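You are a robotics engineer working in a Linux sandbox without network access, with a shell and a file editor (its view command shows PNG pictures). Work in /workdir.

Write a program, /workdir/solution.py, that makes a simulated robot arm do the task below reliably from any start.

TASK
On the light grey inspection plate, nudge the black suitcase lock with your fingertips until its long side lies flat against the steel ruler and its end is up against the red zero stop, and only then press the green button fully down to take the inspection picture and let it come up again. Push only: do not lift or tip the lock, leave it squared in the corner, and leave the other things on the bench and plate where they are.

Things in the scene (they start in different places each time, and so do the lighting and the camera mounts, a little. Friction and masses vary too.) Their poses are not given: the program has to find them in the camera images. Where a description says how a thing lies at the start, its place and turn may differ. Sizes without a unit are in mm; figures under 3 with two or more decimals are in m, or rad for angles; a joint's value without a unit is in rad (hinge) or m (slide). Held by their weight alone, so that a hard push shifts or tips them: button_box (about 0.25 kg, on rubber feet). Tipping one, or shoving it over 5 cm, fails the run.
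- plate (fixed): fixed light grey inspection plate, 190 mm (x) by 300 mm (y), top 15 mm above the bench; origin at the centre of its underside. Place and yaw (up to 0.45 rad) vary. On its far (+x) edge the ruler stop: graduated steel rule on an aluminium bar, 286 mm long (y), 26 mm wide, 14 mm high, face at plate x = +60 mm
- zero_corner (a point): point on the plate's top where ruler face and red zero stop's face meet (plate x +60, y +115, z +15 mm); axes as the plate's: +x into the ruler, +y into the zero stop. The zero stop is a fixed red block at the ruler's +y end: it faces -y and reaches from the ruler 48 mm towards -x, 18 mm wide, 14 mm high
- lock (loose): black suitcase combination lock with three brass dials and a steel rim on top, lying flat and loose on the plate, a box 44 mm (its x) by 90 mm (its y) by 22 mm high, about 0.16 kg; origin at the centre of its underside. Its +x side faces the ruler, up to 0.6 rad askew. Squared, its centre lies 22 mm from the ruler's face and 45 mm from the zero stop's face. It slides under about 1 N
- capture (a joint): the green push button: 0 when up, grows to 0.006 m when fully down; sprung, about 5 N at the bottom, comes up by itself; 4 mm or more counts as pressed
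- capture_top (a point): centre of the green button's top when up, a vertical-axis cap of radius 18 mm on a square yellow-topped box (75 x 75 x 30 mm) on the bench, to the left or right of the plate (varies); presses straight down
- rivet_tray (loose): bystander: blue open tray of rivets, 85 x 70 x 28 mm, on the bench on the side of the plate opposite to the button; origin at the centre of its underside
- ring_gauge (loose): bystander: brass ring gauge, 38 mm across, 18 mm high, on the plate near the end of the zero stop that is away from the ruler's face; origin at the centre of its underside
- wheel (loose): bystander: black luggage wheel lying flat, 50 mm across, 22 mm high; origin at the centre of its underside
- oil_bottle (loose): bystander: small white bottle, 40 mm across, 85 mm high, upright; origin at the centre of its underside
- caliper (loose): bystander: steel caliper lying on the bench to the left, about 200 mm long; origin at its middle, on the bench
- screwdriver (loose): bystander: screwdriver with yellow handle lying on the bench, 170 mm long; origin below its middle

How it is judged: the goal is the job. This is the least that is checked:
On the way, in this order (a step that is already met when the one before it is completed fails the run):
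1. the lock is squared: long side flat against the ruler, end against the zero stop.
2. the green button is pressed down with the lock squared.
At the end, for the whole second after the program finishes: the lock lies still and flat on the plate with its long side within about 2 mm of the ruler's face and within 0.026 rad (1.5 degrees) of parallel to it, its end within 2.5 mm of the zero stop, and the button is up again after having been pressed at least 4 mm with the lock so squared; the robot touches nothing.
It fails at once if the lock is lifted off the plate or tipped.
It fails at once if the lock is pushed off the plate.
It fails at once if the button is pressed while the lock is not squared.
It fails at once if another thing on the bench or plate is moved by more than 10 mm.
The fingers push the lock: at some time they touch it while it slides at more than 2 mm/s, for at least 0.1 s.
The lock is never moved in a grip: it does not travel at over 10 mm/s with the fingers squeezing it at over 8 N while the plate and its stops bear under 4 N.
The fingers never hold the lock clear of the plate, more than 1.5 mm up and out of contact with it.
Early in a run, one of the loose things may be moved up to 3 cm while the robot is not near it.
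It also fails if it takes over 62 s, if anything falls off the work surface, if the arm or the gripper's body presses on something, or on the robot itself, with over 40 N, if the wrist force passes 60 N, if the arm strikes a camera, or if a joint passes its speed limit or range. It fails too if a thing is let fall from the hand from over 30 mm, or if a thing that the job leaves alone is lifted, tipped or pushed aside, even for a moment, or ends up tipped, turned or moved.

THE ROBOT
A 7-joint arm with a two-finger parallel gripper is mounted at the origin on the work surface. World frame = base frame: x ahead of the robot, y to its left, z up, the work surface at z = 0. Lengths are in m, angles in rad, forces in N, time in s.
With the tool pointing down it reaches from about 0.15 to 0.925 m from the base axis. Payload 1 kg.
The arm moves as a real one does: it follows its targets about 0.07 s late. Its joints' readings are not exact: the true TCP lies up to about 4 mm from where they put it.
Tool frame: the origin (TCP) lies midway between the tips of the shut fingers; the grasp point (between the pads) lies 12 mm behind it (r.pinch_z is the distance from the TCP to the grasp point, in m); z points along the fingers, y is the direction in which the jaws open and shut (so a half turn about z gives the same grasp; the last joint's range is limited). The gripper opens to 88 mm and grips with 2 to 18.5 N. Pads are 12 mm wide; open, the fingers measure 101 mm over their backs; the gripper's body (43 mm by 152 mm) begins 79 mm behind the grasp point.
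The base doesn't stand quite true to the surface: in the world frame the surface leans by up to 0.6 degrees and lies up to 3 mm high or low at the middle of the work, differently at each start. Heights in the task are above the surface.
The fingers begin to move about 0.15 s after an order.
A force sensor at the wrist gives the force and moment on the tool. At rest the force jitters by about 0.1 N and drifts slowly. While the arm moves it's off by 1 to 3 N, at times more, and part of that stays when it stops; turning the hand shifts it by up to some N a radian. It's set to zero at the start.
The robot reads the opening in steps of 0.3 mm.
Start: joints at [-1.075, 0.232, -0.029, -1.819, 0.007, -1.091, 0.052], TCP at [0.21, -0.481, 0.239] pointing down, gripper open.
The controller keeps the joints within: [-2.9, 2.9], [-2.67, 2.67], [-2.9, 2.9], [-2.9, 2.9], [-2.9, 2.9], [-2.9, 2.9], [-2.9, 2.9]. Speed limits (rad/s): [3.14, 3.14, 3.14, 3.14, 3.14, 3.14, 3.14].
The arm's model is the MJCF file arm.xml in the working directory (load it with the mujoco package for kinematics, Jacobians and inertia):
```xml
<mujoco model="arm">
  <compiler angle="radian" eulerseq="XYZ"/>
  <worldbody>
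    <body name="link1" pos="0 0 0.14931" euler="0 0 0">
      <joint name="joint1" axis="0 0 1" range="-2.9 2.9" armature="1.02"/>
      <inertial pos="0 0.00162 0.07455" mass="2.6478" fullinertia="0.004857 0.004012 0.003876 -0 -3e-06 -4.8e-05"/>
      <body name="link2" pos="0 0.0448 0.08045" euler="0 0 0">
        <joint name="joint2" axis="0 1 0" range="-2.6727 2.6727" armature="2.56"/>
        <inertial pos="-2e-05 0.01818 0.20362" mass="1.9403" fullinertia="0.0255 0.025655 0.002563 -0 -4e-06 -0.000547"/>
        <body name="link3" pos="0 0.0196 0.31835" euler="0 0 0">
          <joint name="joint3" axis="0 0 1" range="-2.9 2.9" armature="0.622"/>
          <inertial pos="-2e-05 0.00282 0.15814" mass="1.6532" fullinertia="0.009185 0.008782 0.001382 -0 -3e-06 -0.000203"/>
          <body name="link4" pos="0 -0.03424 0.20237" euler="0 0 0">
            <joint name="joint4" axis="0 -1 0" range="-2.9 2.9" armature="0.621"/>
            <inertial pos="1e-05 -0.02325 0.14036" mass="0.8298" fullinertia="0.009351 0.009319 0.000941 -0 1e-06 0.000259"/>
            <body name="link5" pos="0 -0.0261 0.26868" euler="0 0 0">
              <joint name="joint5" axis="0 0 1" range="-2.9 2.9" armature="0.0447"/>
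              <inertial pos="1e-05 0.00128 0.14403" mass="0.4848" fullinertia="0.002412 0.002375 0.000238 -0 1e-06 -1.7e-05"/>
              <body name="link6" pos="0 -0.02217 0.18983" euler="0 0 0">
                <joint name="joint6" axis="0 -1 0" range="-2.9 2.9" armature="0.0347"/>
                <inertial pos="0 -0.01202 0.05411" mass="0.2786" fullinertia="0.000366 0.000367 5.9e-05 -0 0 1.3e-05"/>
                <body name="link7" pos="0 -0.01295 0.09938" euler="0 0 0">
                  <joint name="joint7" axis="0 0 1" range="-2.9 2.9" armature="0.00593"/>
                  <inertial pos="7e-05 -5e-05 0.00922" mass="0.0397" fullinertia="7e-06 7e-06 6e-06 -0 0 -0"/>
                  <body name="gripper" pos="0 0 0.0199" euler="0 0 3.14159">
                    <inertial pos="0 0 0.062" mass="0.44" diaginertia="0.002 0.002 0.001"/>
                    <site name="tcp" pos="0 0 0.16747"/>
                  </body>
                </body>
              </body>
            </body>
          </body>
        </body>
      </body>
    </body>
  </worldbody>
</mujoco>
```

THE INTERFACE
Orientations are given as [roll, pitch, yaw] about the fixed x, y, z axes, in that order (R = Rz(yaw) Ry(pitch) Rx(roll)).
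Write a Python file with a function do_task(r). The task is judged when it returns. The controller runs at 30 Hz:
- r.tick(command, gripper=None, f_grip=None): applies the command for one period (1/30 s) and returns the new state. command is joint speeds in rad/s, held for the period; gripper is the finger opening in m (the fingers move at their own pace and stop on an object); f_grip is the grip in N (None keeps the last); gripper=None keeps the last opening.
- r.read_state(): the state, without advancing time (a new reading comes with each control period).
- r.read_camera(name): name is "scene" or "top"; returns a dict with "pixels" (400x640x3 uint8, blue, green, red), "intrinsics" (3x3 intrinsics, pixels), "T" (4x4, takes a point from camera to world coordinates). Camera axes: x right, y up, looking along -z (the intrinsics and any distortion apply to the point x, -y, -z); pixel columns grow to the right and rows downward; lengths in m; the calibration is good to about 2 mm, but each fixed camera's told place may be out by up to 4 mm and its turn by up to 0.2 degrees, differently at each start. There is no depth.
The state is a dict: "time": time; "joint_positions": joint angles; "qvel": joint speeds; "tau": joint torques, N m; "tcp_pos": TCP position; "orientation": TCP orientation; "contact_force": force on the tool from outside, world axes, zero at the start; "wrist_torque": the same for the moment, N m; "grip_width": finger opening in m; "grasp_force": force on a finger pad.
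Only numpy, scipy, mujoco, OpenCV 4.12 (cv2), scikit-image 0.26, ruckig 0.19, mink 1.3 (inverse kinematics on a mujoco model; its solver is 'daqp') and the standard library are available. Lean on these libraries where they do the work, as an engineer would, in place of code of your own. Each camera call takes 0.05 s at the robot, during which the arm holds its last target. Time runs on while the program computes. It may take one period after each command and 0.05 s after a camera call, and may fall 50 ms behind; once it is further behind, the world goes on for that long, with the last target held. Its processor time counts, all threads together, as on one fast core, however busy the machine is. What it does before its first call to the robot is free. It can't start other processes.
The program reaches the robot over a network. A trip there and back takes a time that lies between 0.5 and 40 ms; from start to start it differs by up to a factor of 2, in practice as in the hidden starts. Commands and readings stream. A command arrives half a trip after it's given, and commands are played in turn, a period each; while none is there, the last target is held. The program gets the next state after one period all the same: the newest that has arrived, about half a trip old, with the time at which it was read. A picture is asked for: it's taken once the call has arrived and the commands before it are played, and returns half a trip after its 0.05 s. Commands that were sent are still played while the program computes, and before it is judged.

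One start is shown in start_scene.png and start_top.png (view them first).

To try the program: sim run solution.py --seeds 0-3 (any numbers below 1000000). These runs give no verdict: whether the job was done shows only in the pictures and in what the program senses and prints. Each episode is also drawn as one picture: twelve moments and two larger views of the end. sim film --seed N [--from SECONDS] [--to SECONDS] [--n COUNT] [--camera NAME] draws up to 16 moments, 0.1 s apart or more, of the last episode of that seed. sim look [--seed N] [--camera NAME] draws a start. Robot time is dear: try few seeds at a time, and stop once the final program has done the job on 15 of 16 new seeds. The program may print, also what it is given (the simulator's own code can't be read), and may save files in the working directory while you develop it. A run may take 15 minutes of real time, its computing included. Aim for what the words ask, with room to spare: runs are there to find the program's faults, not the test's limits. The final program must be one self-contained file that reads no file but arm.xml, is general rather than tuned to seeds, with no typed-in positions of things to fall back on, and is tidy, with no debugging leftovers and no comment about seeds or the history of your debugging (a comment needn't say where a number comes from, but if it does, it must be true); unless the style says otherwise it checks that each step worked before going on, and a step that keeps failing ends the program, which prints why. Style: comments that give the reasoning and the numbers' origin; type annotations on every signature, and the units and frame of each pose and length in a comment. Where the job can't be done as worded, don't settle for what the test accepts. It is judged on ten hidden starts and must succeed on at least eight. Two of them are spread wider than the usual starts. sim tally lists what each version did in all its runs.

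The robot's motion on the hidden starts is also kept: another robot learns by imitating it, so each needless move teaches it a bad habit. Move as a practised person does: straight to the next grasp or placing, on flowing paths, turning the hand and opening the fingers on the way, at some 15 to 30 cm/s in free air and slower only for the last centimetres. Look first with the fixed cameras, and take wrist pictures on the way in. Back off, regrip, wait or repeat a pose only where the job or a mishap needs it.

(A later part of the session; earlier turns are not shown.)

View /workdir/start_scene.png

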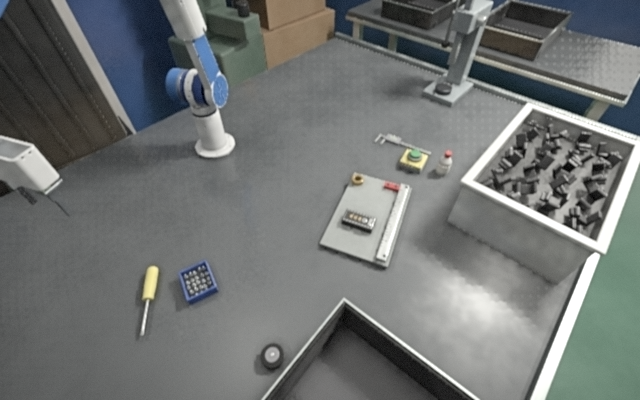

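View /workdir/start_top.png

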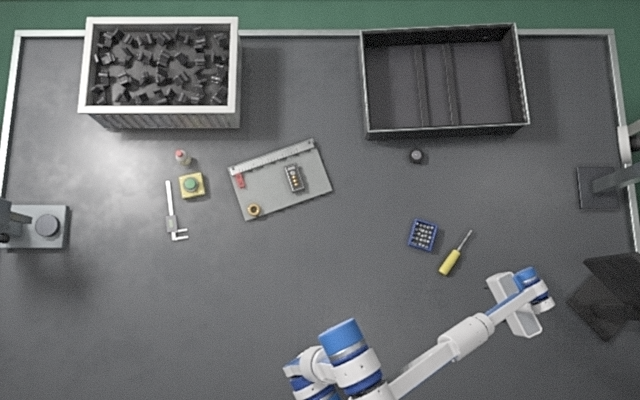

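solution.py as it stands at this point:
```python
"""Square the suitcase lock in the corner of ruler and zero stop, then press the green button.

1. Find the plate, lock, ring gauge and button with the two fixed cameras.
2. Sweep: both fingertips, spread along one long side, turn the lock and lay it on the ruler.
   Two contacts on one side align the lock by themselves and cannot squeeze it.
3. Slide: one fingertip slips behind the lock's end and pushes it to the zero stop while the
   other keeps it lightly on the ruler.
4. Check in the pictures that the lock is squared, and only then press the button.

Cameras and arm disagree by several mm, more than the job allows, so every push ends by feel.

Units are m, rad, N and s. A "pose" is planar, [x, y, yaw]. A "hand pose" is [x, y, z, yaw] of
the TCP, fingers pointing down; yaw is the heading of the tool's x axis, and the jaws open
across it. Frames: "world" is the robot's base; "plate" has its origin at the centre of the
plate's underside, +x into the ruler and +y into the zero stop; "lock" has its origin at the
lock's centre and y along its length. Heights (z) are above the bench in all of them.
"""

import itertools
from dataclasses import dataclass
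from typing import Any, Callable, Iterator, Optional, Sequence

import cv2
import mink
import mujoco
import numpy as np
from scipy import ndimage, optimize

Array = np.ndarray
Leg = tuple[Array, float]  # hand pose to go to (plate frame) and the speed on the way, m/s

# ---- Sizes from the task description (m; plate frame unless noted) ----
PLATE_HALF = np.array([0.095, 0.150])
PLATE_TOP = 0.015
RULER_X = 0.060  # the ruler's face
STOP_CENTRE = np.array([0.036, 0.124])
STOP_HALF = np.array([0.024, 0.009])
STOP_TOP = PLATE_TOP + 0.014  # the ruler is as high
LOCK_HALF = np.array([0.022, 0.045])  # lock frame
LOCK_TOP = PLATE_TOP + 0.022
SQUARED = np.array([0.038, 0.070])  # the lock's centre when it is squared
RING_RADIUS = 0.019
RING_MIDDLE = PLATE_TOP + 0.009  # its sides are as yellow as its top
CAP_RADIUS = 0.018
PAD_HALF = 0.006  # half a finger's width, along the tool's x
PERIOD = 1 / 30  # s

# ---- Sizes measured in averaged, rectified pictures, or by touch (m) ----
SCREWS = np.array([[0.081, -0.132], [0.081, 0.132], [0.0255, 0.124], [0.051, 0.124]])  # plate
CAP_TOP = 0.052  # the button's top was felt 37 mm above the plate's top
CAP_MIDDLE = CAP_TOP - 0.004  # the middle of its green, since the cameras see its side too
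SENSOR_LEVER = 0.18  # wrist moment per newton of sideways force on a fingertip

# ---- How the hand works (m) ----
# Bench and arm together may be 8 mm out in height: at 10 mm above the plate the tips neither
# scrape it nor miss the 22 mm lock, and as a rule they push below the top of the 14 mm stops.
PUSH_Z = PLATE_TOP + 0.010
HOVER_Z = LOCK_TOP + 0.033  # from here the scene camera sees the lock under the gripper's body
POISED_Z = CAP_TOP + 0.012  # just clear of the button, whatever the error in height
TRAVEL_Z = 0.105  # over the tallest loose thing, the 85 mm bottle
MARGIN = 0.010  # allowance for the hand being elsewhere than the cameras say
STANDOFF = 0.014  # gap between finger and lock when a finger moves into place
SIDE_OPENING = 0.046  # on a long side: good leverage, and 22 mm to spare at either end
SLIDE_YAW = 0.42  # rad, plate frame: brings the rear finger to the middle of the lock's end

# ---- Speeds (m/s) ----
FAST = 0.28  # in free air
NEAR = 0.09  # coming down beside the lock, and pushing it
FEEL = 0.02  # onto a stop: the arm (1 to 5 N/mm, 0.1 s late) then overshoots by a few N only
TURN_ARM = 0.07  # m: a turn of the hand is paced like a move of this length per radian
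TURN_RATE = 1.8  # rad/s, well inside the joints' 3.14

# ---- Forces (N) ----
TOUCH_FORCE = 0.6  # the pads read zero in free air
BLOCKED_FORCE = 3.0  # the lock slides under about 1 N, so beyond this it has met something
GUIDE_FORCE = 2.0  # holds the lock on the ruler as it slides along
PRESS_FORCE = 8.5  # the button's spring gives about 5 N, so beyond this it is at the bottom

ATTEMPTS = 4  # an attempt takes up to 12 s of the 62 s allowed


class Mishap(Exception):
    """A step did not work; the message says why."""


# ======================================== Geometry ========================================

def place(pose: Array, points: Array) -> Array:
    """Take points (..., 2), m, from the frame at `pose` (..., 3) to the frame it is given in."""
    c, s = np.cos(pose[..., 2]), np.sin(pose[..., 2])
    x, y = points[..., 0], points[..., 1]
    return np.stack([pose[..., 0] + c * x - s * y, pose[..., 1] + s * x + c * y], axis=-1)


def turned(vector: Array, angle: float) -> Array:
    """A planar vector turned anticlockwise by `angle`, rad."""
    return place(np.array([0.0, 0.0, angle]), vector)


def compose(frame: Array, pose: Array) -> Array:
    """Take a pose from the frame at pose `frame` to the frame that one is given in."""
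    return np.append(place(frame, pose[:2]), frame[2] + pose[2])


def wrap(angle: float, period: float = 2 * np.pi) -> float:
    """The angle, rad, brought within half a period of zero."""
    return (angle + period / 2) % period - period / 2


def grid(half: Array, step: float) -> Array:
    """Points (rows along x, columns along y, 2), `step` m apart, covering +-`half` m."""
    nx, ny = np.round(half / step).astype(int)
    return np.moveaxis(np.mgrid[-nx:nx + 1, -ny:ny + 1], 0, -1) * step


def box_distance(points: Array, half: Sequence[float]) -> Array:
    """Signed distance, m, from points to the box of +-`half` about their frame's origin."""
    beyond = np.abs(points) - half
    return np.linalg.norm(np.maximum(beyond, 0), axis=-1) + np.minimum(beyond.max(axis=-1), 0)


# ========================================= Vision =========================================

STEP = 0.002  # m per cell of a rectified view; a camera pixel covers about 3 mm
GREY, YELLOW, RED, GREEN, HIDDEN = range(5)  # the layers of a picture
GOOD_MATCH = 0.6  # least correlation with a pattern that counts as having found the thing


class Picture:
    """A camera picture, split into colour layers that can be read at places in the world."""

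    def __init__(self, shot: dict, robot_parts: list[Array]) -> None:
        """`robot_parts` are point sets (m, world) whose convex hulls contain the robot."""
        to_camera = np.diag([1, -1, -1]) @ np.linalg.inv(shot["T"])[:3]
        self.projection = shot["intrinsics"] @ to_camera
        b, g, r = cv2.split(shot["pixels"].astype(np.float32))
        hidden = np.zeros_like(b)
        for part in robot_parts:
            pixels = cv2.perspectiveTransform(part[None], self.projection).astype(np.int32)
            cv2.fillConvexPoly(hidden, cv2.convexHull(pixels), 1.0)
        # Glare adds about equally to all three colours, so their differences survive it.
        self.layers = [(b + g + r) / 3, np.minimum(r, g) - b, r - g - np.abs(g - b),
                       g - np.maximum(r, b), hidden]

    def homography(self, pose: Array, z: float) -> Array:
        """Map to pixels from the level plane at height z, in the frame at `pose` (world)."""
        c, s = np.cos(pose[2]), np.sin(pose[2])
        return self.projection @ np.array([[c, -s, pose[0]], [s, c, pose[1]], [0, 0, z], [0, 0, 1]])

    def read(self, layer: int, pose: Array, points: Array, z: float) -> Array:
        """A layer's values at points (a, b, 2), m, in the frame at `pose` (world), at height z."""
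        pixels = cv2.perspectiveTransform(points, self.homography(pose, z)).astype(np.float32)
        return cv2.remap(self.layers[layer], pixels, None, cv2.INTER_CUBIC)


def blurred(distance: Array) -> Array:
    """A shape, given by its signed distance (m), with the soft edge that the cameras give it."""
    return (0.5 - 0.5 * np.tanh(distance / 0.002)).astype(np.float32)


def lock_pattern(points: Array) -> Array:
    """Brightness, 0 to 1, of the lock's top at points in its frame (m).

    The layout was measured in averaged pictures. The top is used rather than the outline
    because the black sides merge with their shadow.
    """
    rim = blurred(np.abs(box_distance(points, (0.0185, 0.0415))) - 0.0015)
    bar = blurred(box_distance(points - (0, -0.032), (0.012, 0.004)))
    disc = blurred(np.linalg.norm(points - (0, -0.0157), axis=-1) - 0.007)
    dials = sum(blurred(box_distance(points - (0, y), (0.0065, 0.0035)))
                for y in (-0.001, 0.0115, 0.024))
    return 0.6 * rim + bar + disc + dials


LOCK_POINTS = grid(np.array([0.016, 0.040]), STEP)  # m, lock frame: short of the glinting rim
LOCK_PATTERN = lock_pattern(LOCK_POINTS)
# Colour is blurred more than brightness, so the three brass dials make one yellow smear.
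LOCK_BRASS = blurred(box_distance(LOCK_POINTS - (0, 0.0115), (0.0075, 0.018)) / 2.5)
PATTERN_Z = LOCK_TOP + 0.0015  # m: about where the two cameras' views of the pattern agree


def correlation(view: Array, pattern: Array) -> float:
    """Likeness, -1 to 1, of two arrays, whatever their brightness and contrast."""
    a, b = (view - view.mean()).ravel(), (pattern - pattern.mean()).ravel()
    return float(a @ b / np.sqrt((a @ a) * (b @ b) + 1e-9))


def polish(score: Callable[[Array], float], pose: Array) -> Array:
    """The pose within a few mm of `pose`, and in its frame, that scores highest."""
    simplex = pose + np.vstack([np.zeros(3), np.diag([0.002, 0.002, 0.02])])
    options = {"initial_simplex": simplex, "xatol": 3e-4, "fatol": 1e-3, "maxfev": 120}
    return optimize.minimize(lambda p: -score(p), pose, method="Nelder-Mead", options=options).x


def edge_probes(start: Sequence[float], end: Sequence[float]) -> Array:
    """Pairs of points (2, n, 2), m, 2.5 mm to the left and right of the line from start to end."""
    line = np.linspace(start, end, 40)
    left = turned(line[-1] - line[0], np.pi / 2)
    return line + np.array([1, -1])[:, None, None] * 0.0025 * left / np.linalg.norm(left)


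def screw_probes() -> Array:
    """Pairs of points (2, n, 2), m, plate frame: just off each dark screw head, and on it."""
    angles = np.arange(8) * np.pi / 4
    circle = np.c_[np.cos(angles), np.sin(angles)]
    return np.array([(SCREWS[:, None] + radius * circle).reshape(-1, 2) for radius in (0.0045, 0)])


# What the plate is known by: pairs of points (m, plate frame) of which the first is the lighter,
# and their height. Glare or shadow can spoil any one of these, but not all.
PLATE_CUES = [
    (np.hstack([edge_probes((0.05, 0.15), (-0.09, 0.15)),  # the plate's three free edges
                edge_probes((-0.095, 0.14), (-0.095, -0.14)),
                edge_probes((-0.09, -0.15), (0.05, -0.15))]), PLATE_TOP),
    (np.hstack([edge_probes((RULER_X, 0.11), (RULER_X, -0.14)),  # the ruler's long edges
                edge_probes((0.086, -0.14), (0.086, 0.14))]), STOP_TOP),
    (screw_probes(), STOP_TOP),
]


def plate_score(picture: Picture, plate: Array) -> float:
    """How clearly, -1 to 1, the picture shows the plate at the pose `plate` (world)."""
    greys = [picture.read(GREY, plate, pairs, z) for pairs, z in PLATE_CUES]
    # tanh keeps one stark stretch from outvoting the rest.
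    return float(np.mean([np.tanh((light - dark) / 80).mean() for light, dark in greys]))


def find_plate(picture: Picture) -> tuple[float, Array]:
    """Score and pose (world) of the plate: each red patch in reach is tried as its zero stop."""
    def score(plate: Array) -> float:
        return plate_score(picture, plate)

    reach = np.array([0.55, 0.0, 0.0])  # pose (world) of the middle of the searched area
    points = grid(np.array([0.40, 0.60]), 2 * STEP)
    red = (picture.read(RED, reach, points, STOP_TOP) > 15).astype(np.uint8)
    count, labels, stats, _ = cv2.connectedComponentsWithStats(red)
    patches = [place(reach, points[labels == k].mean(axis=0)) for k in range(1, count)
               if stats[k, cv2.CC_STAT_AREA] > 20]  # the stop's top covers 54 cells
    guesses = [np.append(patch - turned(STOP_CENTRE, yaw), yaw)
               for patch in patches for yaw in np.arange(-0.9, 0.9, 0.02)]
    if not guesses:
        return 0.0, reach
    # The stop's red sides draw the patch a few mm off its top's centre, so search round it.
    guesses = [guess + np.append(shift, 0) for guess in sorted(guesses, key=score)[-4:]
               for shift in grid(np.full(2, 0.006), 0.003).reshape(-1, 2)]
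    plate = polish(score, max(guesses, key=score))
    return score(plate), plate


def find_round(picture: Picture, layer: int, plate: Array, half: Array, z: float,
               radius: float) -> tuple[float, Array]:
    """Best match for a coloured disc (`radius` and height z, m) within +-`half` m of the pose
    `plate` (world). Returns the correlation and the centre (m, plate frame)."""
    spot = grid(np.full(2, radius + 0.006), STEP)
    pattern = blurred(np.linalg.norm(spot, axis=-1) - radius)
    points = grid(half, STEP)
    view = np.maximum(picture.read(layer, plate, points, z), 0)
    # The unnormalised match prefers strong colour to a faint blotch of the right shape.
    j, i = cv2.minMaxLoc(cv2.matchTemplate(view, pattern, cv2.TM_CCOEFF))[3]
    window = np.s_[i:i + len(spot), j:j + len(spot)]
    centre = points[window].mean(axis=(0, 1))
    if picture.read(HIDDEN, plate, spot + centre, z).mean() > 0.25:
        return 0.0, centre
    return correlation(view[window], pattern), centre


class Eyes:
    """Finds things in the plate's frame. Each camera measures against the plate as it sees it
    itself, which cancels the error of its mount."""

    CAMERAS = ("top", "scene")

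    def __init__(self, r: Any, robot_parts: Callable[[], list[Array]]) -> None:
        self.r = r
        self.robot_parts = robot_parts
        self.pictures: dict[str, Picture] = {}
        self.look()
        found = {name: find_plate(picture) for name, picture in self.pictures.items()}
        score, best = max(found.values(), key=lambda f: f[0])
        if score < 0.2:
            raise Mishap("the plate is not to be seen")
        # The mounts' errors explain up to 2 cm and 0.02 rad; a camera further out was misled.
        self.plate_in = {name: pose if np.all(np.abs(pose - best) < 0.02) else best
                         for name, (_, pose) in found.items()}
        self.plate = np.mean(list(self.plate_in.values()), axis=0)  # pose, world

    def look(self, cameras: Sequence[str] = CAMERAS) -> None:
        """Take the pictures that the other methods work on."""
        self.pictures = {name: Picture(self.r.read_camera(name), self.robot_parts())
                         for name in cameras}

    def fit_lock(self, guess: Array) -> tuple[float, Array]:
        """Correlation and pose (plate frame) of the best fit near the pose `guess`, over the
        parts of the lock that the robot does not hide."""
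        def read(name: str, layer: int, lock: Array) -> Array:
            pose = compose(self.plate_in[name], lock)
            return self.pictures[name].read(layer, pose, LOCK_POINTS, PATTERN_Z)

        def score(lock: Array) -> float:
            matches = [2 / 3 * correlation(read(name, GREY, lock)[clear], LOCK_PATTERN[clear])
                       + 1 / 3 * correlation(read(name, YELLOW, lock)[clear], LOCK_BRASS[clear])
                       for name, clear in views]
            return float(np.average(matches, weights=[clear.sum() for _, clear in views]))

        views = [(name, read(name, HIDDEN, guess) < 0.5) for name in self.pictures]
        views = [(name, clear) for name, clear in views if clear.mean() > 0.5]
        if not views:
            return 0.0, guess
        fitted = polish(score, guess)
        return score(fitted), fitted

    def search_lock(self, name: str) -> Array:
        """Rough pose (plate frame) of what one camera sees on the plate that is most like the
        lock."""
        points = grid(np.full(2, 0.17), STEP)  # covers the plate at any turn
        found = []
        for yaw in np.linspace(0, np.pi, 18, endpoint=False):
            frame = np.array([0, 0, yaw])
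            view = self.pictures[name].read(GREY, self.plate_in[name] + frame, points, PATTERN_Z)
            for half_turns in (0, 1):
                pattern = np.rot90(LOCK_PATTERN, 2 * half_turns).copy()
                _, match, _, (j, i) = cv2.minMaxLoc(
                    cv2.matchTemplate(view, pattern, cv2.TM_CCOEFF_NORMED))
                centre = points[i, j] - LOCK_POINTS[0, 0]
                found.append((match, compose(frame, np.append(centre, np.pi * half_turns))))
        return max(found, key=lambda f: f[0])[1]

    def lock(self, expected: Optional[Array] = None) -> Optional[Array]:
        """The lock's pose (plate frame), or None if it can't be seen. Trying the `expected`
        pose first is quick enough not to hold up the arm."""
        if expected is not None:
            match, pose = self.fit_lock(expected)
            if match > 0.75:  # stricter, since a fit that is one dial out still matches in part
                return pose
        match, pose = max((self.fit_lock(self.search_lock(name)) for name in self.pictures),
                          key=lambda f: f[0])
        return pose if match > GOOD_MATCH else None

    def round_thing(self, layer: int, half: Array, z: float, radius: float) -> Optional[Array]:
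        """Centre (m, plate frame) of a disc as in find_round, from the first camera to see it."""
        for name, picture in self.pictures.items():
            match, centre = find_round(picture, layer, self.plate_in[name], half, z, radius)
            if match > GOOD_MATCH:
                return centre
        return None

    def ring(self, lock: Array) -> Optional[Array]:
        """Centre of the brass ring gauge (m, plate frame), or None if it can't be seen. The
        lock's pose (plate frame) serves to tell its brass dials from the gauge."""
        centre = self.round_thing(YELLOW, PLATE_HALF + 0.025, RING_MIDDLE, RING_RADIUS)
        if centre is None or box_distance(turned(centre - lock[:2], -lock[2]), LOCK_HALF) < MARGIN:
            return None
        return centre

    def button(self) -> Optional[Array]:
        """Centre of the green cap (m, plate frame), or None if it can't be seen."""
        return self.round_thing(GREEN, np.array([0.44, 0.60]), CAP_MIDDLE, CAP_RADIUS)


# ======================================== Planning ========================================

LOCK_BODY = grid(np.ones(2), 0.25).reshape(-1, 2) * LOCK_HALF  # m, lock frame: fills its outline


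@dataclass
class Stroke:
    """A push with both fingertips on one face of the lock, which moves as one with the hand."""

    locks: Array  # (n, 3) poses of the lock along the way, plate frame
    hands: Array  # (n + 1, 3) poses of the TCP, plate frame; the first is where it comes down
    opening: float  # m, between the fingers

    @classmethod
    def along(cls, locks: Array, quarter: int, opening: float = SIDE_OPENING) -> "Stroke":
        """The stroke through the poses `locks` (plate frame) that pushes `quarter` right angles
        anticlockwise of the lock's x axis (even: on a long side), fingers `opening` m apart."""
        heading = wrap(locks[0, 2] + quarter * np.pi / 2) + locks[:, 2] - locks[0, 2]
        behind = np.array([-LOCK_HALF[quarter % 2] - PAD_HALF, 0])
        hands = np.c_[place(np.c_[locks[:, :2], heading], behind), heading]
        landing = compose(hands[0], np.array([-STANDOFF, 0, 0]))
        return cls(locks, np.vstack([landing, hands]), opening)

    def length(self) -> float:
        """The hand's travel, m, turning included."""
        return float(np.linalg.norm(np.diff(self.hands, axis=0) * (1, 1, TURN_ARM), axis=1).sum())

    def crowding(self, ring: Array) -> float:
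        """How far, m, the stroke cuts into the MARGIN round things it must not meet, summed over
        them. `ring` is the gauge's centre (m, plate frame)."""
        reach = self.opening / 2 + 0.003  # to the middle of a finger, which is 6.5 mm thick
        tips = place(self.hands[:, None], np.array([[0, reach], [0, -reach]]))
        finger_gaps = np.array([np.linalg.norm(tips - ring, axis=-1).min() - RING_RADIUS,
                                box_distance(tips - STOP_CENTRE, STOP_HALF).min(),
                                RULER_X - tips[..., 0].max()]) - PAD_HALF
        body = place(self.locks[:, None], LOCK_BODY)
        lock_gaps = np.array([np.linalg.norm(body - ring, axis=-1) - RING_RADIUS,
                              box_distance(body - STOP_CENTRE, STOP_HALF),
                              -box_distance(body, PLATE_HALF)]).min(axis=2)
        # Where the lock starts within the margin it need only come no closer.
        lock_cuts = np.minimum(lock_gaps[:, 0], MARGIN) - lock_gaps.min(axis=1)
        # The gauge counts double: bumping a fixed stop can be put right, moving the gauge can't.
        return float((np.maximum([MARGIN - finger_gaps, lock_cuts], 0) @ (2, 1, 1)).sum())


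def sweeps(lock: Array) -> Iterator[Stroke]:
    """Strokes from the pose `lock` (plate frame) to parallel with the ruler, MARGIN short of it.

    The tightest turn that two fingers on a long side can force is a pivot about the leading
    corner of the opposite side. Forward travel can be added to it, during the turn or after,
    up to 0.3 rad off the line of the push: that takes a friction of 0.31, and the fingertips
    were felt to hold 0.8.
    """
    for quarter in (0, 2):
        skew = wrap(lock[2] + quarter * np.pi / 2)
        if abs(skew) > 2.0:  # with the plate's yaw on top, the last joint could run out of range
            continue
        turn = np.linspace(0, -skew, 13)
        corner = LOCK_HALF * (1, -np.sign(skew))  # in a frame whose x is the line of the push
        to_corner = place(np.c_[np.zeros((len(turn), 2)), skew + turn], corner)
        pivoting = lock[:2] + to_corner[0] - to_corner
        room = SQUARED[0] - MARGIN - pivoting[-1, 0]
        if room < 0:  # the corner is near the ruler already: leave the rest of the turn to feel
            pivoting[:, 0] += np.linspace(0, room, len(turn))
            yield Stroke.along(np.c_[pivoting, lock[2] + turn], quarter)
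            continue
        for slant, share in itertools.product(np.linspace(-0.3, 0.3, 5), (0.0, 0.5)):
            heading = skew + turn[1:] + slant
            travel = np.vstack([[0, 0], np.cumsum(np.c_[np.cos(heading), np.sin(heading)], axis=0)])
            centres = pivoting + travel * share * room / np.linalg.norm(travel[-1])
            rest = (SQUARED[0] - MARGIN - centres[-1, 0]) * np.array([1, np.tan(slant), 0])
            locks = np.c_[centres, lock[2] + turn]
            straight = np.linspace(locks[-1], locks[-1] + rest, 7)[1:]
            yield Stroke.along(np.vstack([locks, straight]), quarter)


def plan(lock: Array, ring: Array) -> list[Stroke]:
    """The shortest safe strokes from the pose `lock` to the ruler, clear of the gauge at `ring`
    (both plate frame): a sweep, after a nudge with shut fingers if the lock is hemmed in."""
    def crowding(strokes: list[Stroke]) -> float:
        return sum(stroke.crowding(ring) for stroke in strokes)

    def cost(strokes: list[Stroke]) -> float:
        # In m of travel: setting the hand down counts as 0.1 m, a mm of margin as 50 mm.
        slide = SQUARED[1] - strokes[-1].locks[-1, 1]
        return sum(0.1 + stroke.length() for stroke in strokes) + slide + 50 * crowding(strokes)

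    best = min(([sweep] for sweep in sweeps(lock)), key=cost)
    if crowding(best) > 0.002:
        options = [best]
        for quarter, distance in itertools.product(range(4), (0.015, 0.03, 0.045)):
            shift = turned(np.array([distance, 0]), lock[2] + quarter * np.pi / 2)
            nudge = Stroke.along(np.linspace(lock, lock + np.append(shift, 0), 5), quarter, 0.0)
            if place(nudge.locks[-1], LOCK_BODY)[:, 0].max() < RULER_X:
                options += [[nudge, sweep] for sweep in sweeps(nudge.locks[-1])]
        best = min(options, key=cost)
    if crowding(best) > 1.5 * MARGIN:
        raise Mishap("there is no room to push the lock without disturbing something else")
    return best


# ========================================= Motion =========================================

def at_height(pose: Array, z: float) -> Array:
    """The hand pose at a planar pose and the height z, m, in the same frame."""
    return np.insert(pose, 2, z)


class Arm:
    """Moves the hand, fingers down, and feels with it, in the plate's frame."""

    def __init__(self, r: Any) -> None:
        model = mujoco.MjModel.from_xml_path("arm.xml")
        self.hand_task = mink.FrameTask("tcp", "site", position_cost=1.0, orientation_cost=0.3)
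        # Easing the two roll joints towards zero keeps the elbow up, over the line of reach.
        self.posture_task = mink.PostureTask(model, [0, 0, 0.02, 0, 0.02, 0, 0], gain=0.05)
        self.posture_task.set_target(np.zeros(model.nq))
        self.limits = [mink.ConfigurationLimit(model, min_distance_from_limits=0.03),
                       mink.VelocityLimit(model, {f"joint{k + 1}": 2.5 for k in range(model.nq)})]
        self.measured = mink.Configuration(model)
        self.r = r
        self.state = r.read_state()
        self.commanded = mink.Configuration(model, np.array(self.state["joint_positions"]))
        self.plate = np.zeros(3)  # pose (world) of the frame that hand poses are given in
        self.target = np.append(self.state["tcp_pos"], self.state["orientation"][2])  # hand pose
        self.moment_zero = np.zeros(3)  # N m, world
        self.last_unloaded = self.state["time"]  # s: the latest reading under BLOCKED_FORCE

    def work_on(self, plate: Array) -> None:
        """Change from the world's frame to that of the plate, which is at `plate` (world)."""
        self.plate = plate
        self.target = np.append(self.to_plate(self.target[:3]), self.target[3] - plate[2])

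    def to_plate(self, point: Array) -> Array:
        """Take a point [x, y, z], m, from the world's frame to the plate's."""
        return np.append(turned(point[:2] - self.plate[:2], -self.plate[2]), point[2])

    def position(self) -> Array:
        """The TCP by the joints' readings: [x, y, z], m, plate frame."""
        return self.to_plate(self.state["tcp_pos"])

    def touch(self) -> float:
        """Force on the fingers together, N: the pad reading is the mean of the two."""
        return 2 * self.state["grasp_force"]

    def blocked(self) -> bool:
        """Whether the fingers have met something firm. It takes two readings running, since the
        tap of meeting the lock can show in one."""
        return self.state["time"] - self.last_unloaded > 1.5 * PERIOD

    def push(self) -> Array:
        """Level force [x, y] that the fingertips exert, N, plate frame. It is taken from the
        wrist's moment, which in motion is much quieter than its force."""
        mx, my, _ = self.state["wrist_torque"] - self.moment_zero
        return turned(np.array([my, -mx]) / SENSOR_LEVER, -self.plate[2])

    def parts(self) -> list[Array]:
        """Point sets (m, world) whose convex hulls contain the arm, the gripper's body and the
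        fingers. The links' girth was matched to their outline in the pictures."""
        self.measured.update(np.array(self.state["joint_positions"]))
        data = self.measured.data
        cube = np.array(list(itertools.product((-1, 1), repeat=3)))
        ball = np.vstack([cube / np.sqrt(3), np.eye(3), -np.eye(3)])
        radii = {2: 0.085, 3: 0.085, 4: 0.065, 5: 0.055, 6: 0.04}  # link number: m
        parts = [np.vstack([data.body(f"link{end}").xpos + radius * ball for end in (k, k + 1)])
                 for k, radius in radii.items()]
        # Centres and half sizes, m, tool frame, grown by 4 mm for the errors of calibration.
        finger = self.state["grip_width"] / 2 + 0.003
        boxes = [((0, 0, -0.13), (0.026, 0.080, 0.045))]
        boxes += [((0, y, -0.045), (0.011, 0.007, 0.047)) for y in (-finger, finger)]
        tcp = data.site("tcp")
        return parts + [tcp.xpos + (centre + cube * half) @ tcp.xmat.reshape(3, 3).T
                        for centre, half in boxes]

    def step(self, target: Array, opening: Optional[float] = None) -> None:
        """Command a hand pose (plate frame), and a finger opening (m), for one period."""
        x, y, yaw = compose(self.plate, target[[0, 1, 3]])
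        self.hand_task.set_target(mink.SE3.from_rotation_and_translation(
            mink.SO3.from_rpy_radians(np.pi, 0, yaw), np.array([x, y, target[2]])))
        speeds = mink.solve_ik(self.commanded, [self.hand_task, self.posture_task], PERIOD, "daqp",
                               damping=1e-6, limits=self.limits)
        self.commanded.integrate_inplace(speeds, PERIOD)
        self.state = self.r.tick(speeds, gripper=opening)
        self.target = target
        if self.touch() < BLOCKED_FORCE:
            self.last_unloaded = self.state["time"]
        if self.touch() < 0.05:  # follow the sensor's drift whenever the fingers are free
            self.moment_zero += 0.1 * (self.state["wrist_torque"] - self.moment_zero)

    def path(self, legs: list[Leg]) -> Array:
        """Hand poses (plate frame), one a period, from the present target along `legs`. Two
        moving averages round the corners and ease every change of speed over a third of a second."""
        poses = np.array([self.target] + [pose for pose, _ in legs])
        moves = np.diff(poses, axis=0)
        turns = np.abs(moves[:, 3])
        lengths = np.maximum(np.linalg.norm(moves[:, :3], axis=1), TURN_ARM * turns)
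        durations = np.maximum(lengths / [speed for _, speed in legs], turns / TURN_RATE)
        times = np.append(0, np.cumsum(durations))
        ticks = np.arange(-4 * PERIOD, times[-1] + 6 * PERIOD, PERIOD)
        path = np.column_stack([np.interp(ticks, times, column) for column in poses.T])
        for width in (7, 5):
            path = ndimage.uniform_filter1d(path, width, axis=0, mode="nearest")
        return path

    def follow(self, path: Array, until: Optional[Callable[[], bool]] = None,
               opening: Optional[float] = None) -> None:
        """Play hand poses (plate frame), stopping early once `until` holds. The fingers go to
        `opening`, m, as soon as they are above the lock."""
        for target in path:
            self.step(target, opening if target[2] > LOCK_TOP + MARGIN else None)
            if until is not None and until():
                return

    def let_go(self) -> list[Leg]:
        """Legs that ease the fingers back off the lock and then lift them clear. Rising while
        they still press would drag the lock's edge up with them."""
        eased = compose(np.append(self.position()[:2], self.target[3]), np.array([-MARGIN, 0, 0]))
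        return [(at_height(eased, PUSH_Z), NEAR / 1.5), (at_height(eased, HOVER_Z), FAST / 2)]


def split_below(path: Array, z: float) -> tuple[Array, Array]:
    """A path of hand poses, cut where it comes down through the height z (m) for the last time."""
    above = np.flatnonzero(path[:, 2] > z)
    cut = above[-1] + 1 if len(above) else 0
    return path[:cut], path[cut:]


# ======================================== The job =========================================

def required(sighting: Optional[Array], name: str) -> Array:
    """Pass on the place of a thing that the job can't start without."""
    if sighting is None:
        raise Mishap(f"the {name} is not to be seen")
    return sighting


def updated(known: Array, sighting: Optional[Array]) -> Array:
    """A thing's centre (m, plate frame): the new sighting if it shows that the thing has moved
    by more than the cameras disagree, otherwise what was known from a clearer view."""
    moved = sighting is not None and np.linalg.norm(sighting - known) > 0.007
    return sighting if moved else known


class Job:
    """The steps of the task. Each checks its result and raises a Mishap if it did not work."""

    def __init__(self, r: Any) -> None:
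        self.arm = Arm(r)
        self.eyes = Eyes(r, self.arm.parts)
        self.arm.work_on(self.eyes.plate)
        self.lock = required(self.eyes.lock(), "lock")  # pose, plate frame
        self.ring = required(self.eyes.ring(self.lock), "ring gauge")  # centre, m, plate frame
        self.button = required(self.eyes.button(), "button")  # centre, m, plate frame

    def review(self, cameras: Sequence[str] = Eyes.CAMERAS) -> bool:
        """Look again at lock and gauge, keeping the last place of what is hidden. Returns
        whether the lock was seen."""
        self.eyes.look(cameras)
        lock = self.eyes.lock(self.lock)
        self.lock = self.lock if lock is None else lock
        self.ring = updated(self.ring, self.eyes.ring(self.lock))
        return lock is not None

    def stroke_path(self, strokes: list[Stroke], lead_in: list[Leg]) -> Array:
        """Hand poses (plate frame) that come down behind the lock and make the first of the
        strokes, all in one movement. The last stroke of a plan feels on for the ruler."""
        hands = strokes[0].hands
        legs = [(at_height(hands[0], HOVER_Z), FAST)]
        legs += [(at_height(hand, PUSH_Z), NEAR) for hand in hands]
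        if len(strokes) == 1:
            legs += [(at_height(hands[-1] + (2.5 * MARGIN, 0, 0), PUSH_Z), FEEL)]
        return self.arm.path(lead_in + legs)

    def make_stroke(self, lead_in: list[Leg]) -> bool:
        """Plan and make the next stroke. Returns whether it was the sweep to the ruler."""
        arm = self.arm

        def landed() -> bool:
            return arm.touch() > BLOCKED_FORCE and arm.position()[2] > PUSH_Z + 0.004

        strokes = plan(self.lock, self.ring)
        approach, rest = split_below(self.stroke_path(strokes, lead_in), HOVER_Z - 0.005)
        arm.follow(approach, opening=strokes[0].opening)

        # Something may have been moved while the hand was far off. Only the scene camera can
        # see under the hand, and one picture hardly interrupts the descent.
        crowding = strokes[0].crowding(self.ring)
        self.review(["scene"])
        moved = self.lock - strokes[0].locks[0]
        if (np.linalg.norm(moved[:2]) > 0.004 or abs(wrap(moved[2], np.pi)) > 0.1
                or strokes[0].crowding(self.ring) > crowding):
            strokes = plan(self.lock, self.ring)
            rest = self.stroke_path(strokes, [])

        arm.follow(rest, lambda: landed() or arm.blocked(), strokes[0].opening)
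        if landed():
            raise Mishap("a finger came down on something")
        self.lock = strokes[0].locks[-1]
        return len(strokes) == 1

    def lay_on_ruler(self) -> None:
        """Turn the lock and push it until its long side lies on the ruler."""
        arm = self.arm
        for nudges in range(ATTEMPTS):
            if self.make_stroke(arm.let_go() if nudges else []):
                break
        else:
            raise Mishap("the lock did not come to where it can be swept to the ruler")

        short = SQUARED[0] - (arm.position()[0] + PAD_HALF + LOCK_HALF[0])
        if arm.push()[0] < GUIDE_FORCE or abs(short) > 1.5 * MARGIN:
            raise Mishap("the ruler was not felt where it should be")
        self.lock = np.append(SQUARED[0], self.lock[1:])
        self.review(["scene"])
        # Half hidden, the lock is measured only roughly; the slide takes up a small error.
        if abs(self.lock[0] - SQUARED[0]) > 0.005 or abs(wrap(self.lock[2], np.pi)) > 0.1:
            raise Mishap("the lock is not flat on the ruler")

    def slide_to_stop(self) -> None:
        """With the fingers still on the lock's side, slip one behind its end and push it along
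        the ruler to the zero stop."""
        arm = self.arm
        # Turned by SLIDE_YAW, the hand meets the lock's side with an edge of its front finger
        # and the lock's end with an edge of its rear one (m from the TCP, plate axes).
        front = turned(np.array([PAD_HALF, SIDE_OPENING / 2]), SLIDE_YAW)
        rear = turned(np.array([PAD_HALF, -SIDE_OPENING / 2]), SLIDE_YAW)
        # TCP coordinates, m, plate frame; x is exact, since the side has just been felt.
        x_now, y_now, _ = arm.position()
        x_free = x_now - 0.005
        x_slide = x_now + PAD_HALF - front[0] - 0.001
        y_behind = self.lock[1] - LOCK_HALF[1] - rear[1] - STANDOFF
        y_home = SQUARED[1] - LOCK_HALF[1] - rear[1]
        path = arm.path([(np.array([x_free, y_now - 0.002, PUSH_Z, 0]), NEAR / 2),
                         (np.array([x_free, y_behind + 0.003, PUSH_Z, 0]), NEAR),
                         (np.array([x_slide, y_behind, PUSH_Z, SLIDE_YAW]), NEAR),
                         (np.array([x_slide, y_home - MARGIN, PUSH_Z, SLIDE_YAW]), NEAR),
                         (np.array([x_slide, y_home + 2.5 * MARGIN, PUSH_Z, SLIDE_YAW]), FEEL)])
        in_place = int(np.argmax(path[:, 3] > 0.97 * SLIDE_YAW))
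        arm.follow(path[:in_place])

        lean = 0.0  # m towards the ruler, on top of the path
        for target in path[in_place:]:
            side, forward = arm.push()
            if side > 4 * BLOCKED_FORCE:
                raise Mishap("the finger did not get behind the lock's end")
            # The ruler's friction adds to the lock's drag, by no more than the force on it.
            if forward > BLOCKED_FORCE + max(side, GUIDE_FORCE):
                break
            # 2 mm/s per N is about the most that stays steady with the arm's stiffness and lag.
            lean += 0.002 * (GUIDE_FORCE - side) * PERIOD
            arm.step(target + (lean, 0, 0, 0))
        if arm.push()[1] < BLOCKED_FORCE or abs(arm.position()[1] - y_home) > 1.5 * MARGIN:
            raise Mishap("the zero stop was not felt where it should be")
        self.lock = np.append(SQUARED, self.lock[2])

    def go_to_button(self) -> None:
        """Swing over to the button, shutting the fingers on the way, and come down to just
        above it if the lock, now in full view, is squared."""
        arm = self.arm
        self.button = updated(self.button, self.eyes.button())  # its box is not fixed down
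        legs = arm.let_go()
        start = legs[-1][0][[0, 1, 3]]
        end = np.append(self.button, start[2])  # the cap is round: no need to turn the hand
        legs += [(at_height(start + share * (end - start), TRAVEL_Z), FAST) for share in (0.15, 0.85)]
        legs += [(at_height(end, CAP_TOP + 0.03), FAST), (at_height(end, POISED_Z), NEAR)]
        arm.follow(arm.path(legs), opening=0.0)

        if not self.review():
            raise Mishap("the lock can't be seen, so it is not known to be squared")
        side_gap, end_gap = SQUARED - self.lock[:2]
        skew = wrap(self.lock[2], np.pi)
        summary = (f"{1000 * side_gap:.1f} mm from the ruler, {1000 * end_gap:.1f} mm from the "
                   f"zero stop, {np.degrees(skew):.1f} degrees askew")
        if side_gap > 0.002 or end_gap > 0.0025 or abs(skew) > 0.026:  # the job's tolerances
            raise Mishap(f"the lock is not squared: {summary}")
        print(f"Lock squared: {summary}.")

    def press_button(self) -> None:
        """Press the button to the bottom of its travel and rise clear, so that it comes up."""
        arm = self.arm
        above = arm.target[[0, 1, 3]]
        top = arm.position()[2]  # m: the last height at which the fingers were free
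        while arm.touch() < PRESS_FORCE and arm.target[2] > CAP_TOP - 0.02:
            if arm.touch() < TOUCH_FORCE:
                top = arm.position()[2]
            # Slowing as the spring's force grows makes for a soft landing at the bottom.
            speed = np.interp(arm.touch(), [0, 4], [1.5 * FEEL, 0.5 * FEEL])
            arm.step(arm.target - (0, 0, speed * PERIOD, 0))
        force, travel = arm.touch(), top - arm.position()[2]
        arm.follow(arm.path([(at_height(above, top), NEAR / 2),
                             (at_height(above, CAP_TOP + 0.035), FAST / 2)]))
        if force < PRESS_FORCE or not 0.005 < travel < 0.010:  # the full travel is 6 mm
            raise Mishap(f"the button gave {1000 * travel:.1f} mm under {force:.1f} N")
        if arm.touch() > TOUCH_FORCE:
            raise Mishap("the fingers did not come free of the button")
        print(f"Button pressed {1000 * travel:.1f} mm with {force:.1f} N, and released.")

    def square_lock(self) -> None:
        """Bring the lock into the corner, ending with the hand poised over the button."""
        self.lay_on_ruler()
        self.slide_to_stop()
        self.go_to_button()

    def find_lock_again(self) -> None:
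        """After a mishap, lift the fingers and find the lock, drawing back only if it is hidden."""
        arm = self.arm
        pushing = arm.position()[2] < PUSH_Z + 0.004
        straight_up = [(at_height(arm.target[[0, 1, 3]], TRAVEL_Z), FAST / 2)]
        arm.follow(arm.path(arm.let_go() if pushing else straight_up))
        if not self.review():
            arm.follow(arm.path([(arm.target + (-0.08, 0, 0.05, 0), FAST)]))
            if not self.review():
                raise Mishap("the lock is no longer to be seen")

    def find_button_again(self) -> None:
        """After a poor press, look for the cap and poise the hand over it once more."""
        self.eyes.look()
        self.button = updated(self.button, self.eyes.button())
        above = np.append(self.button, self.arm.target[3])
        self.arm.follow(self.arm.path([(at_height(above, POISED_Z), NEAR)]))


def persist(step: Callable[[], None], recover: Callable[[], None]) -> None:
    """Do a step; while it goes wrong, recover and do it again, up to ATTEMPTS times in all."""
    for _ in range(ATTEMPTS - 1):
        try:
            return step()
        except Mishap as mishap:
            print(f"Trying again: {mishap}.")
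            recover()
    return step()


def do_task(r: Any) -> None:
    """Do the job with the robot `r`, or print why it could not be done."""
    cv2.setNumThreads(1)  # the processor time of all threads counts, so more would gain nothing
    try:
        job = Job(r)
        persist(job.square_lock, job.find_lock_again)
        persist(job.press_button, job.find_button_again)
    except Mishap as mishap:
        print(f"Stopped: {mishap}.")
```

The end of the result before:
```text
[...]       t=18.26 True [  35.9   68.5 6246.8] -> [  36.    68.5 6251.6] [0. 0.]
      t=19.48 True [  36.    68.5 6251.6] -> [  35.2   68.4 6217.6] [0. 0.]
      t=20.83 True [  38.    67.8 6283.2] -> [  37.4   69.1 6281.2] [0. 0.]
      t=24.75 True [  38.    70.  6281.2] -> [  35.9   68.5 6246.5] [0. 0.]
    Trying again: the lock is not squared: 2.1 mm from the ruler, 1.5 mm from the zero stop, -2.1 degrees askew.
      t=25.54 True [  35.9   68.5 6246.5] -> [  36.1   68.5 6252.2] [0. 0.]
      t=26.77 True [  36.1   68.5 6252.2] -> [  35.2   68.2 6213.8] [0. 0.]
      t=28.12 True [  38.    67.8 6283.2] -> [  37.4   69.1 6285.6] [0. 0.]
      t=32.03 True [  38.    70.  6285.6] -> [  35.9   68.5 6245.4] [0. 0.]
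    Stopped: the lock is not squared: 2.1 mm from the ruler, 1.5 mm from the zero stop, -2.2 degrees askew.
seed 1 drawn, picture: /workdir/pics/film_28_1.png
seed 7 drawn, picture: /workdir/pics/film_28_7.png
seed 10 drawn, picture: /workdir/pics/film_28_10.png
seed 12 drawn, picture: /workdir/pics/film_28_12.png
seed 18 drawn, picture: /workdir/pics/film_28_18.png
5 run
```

```bash
cd /workdir; python - <<'E'
s=open('solution.py').read()
def rep(a,b):
    global s
    assert a in s,a
    s=s.replace(a,b)
def cut(a,b,new):
    global s
    i=s.index(a);j=s.index(b,i);s=s[:i]+new+s[j:]
cut("        # Turned by SLIDE_YAW","        # TCP coordinates","")
rep("front[0]","FRONT_EDGE[0]");rep("rear[1]","REAR_EDGE[1]")
rep("def required(",'''# Turned by SLIDE_YAW, the hand meets the lock's side with an edge of its front finger and the
# lock's end with an edge of its rear one (m from the TCP, plate axes).
FRONT_EDGE = turned(np.array([PAD_HALF, SIDE_OPENING / 2]), SLIDE_YAW)
REAR_EDGE = turned(np.array([PAD_HALF, -SIDE_OPENING / 2]), SLIDE_YAW)


def required(''')
rep('''    def go_to_button''','''    def leave_corner(self) -> list[Leg]:
        """Legs that take the fingers off the squared lock without dragging it. They stick to it
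        far better than the plate does, so neither may move along its face while it presses: the
        hand pivots on the rear finger to free the front one, then backs off along the ruler."""
        arm = self.arm
        swing = 0.12  # rad: takes the front finger 5 mm off the side
        pivoted = np.append(arm.target[:2] + REAR_EDGE - turned(REAR_EDGE, swing), SLIDE_YAW + swing)
        give = arm.target[1] - arm.position()[1]  # m that the arm has sprung under the push
        clear = pivoted - (0, give + 0.008, 0)
        return [(at_height(pivoted - (0, give / 2, 0), PUSH_Z), NEAR),
                (at_height(clear, PUSH_Z), NEAR / 1.5), (at_height(clear, HOVER_Z), FAST / 2)]

    def go_to_button''')
rep("legs = arm.let_go()\n","legs = self.leave_corner()\n")
open('solution.py','w').write(s)
E
python fake.py 0 500
```

```text
15 [68.52 13.37 78.68  0.    0.    0.    2.43  1.96  0.31] [-30.52  56.63   1.77] [-53.44 110.36] [0.4  0.67 0.81] [-3.09  1.3  -2.1 ] 
    Trying again: there is no room to push the lock without disturbing something else. | Trying again: there is no room to push the lock without disturbing something else. | Trying again: there is no room to push the lock without disturbing something else. | Stopped: there is no room to push the lock without 
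27 [ 0.    0.    0.    8.1   0.1   0.   12.5   2.14  1.36] [-10.38  53.93  -0.61] [-74.7  105.97] [0.29 0.35 1.33] [-3.57  2.86 -0.67] 
    Trying again: there is no room to push the lock without disturbing something else. | Lock squared: -0.1 mm from the ruler, 0.3 mm from the zero stop, 0.3 degrees askew. | Button pressed 6.5 mm with 9.0 N, and released. | 
96 [ 0.    0.    0.    9.    0.35  0.   17.77  2.02  1.88] [-26.25 -49.06   1.98] [-72.22 128.84] [0.57 0.48 1.09] [-5.97 -1.37  6.61] 
    Trying again: the lock is not flat on the ruler. | Lock squared: -0.8 mm from the ruler, -0.5 mm from the zero stop, 0.4 degrees askew. | Button pressed 6.5 mm with 9.0 N, and released. | 
113 [ 0.    0.    0.   13.48  0.23  0.   15.8   2.26  2.  ] [-13.35  31.83  -1.83] [-66.63 121.76] [0.54 0.25 1.49] [-7.38  3.26  9.81] 
    Trying again: the lock is not flat on the ruler. | Lock squared: -0.3 mm from the ruler, 0.1 mm from the zero stop, 0.2 degrees askew. | Button pressed 6.5 mm with 9.0 N, and released. | 
166 [74.15 18.83 58.56  0.    0.    0.    2.43  1.96  0.31] [-36.15  51.17  -1.02] [-61.95 104.47] [0.36 0.54 1.46] [-1.3   0.94 -2.6 ] 
    Trying again: there is no room to push the lock without disturbing something else. | Trying again: there is no room to push the lock without disturbing something else. | Trying again: there is no room to push the lock without disturbing something else. | Stopped: there is no room to push the lock without 
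280 [ 0.    0.    0.    9.13  0.23  0.   15.7   2.27  1.36] [-17.01 -77.28  -1.14] [-65.04 107.36] [0.53 0.34 1.25] [-0.65 -1.77 -1.45] 
    Trying again: the lock is not flat on the ruler. | Lock squared: -0.8 mm from the ruler, 0.1 mm from the zero stop, 0.2 degrees askew. | Button pressed 6.5 mm with 9.0 N, and released. | 
306 [ 0.    0.    0.   13.39  0.18  0.   20.8   2.41  2.09] [-51.44  -0.57  -1.71] [-45.58 100.59] [0.34 0.21 1.16] [-7.32  6.91 -5.12] 
    Trying again: the lock is not flat on the ruler. | Lock squared: -0.2 mm from the ruler, -0.3 mm from the zero stop, 0.4 degrees askew. | Button pressed 6.5 mm with 9.0 N, and released. | 
309 [ 0.    0.    0.   11.18  0.18  0.   15.57  2.74  1.95] [ -5.38 -51.09  -1.24] [-59.16 109.04] [0.57 0.49 0.87] [-5.51 -7.95  0.17] 
    Trying again: the lock is not flat on the ruler. | Lock squared: 0.3 mm from the ruler, -0.3 mm from the zero stop, -0.0 degrees askew. | Button pressed 6.5 mm with 9.0 N, and released. | 
344 [52.13 20.9  57.57  0.    0.    0.    4.3   2.14  0.63] [-14.13  49.1   -1.  ] [-48.31  92.29] [0.34 0.53 1.48] [-6.46 -1.12  4.34] 
    Trying again: there is no room to push the lock without disturbing something else. | Trying again: there is no room to push the lock without disturbing something else. | Trying again: there is no room to push the lock without disturbing something else. | Stopped: there is no room to push the lock without 
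431 [57.89 10.31 70.05  0.    0.    0.    4.63  2.36  0.84] [-19.89  59.69   1.92] [-62.53 105.57] [0.32 0.55 0.81] [-2.56 -3.21 -1.42] 
    Trying again: there is no room to push the lock without disturbing something else. | Trying again: there is no room to push the lock without disturbing something else. | Trying again: there is no room to push the lock without disturbing something else. | Stopped: there is no room to push the lock without 
483 [ 0.    0.    0.   11.38  0.14  0.   19.8   2.34  1.97] [-17.26  24.53  -1.67] [-47.74 100.85] [0.37 0.43 1.27] [-8.66 -3.39 -5.68] 
    Trying again: the lock is not flat on the ruler. | Lock squared: 0.5 mm from the ruler, -0.0 mm from the zero stop, -0.2 degrees askew. | Button pressed 6.5 mm with 9.0 N, and released. | 
gapx gapy deg peakN tilt ring time qmax vmax; flagged 11 stopped 4
[[ 0.    0.    0.    8.91  0.15  0.   12.07  2.15  1.31]
 [ 0.    0.    0.    9.78  0.27  0.   15.7   2.36  1.94]
 [74.15 20.9  78.68 13.48  0.39  0.   20.8   2.74  2.09]]
```

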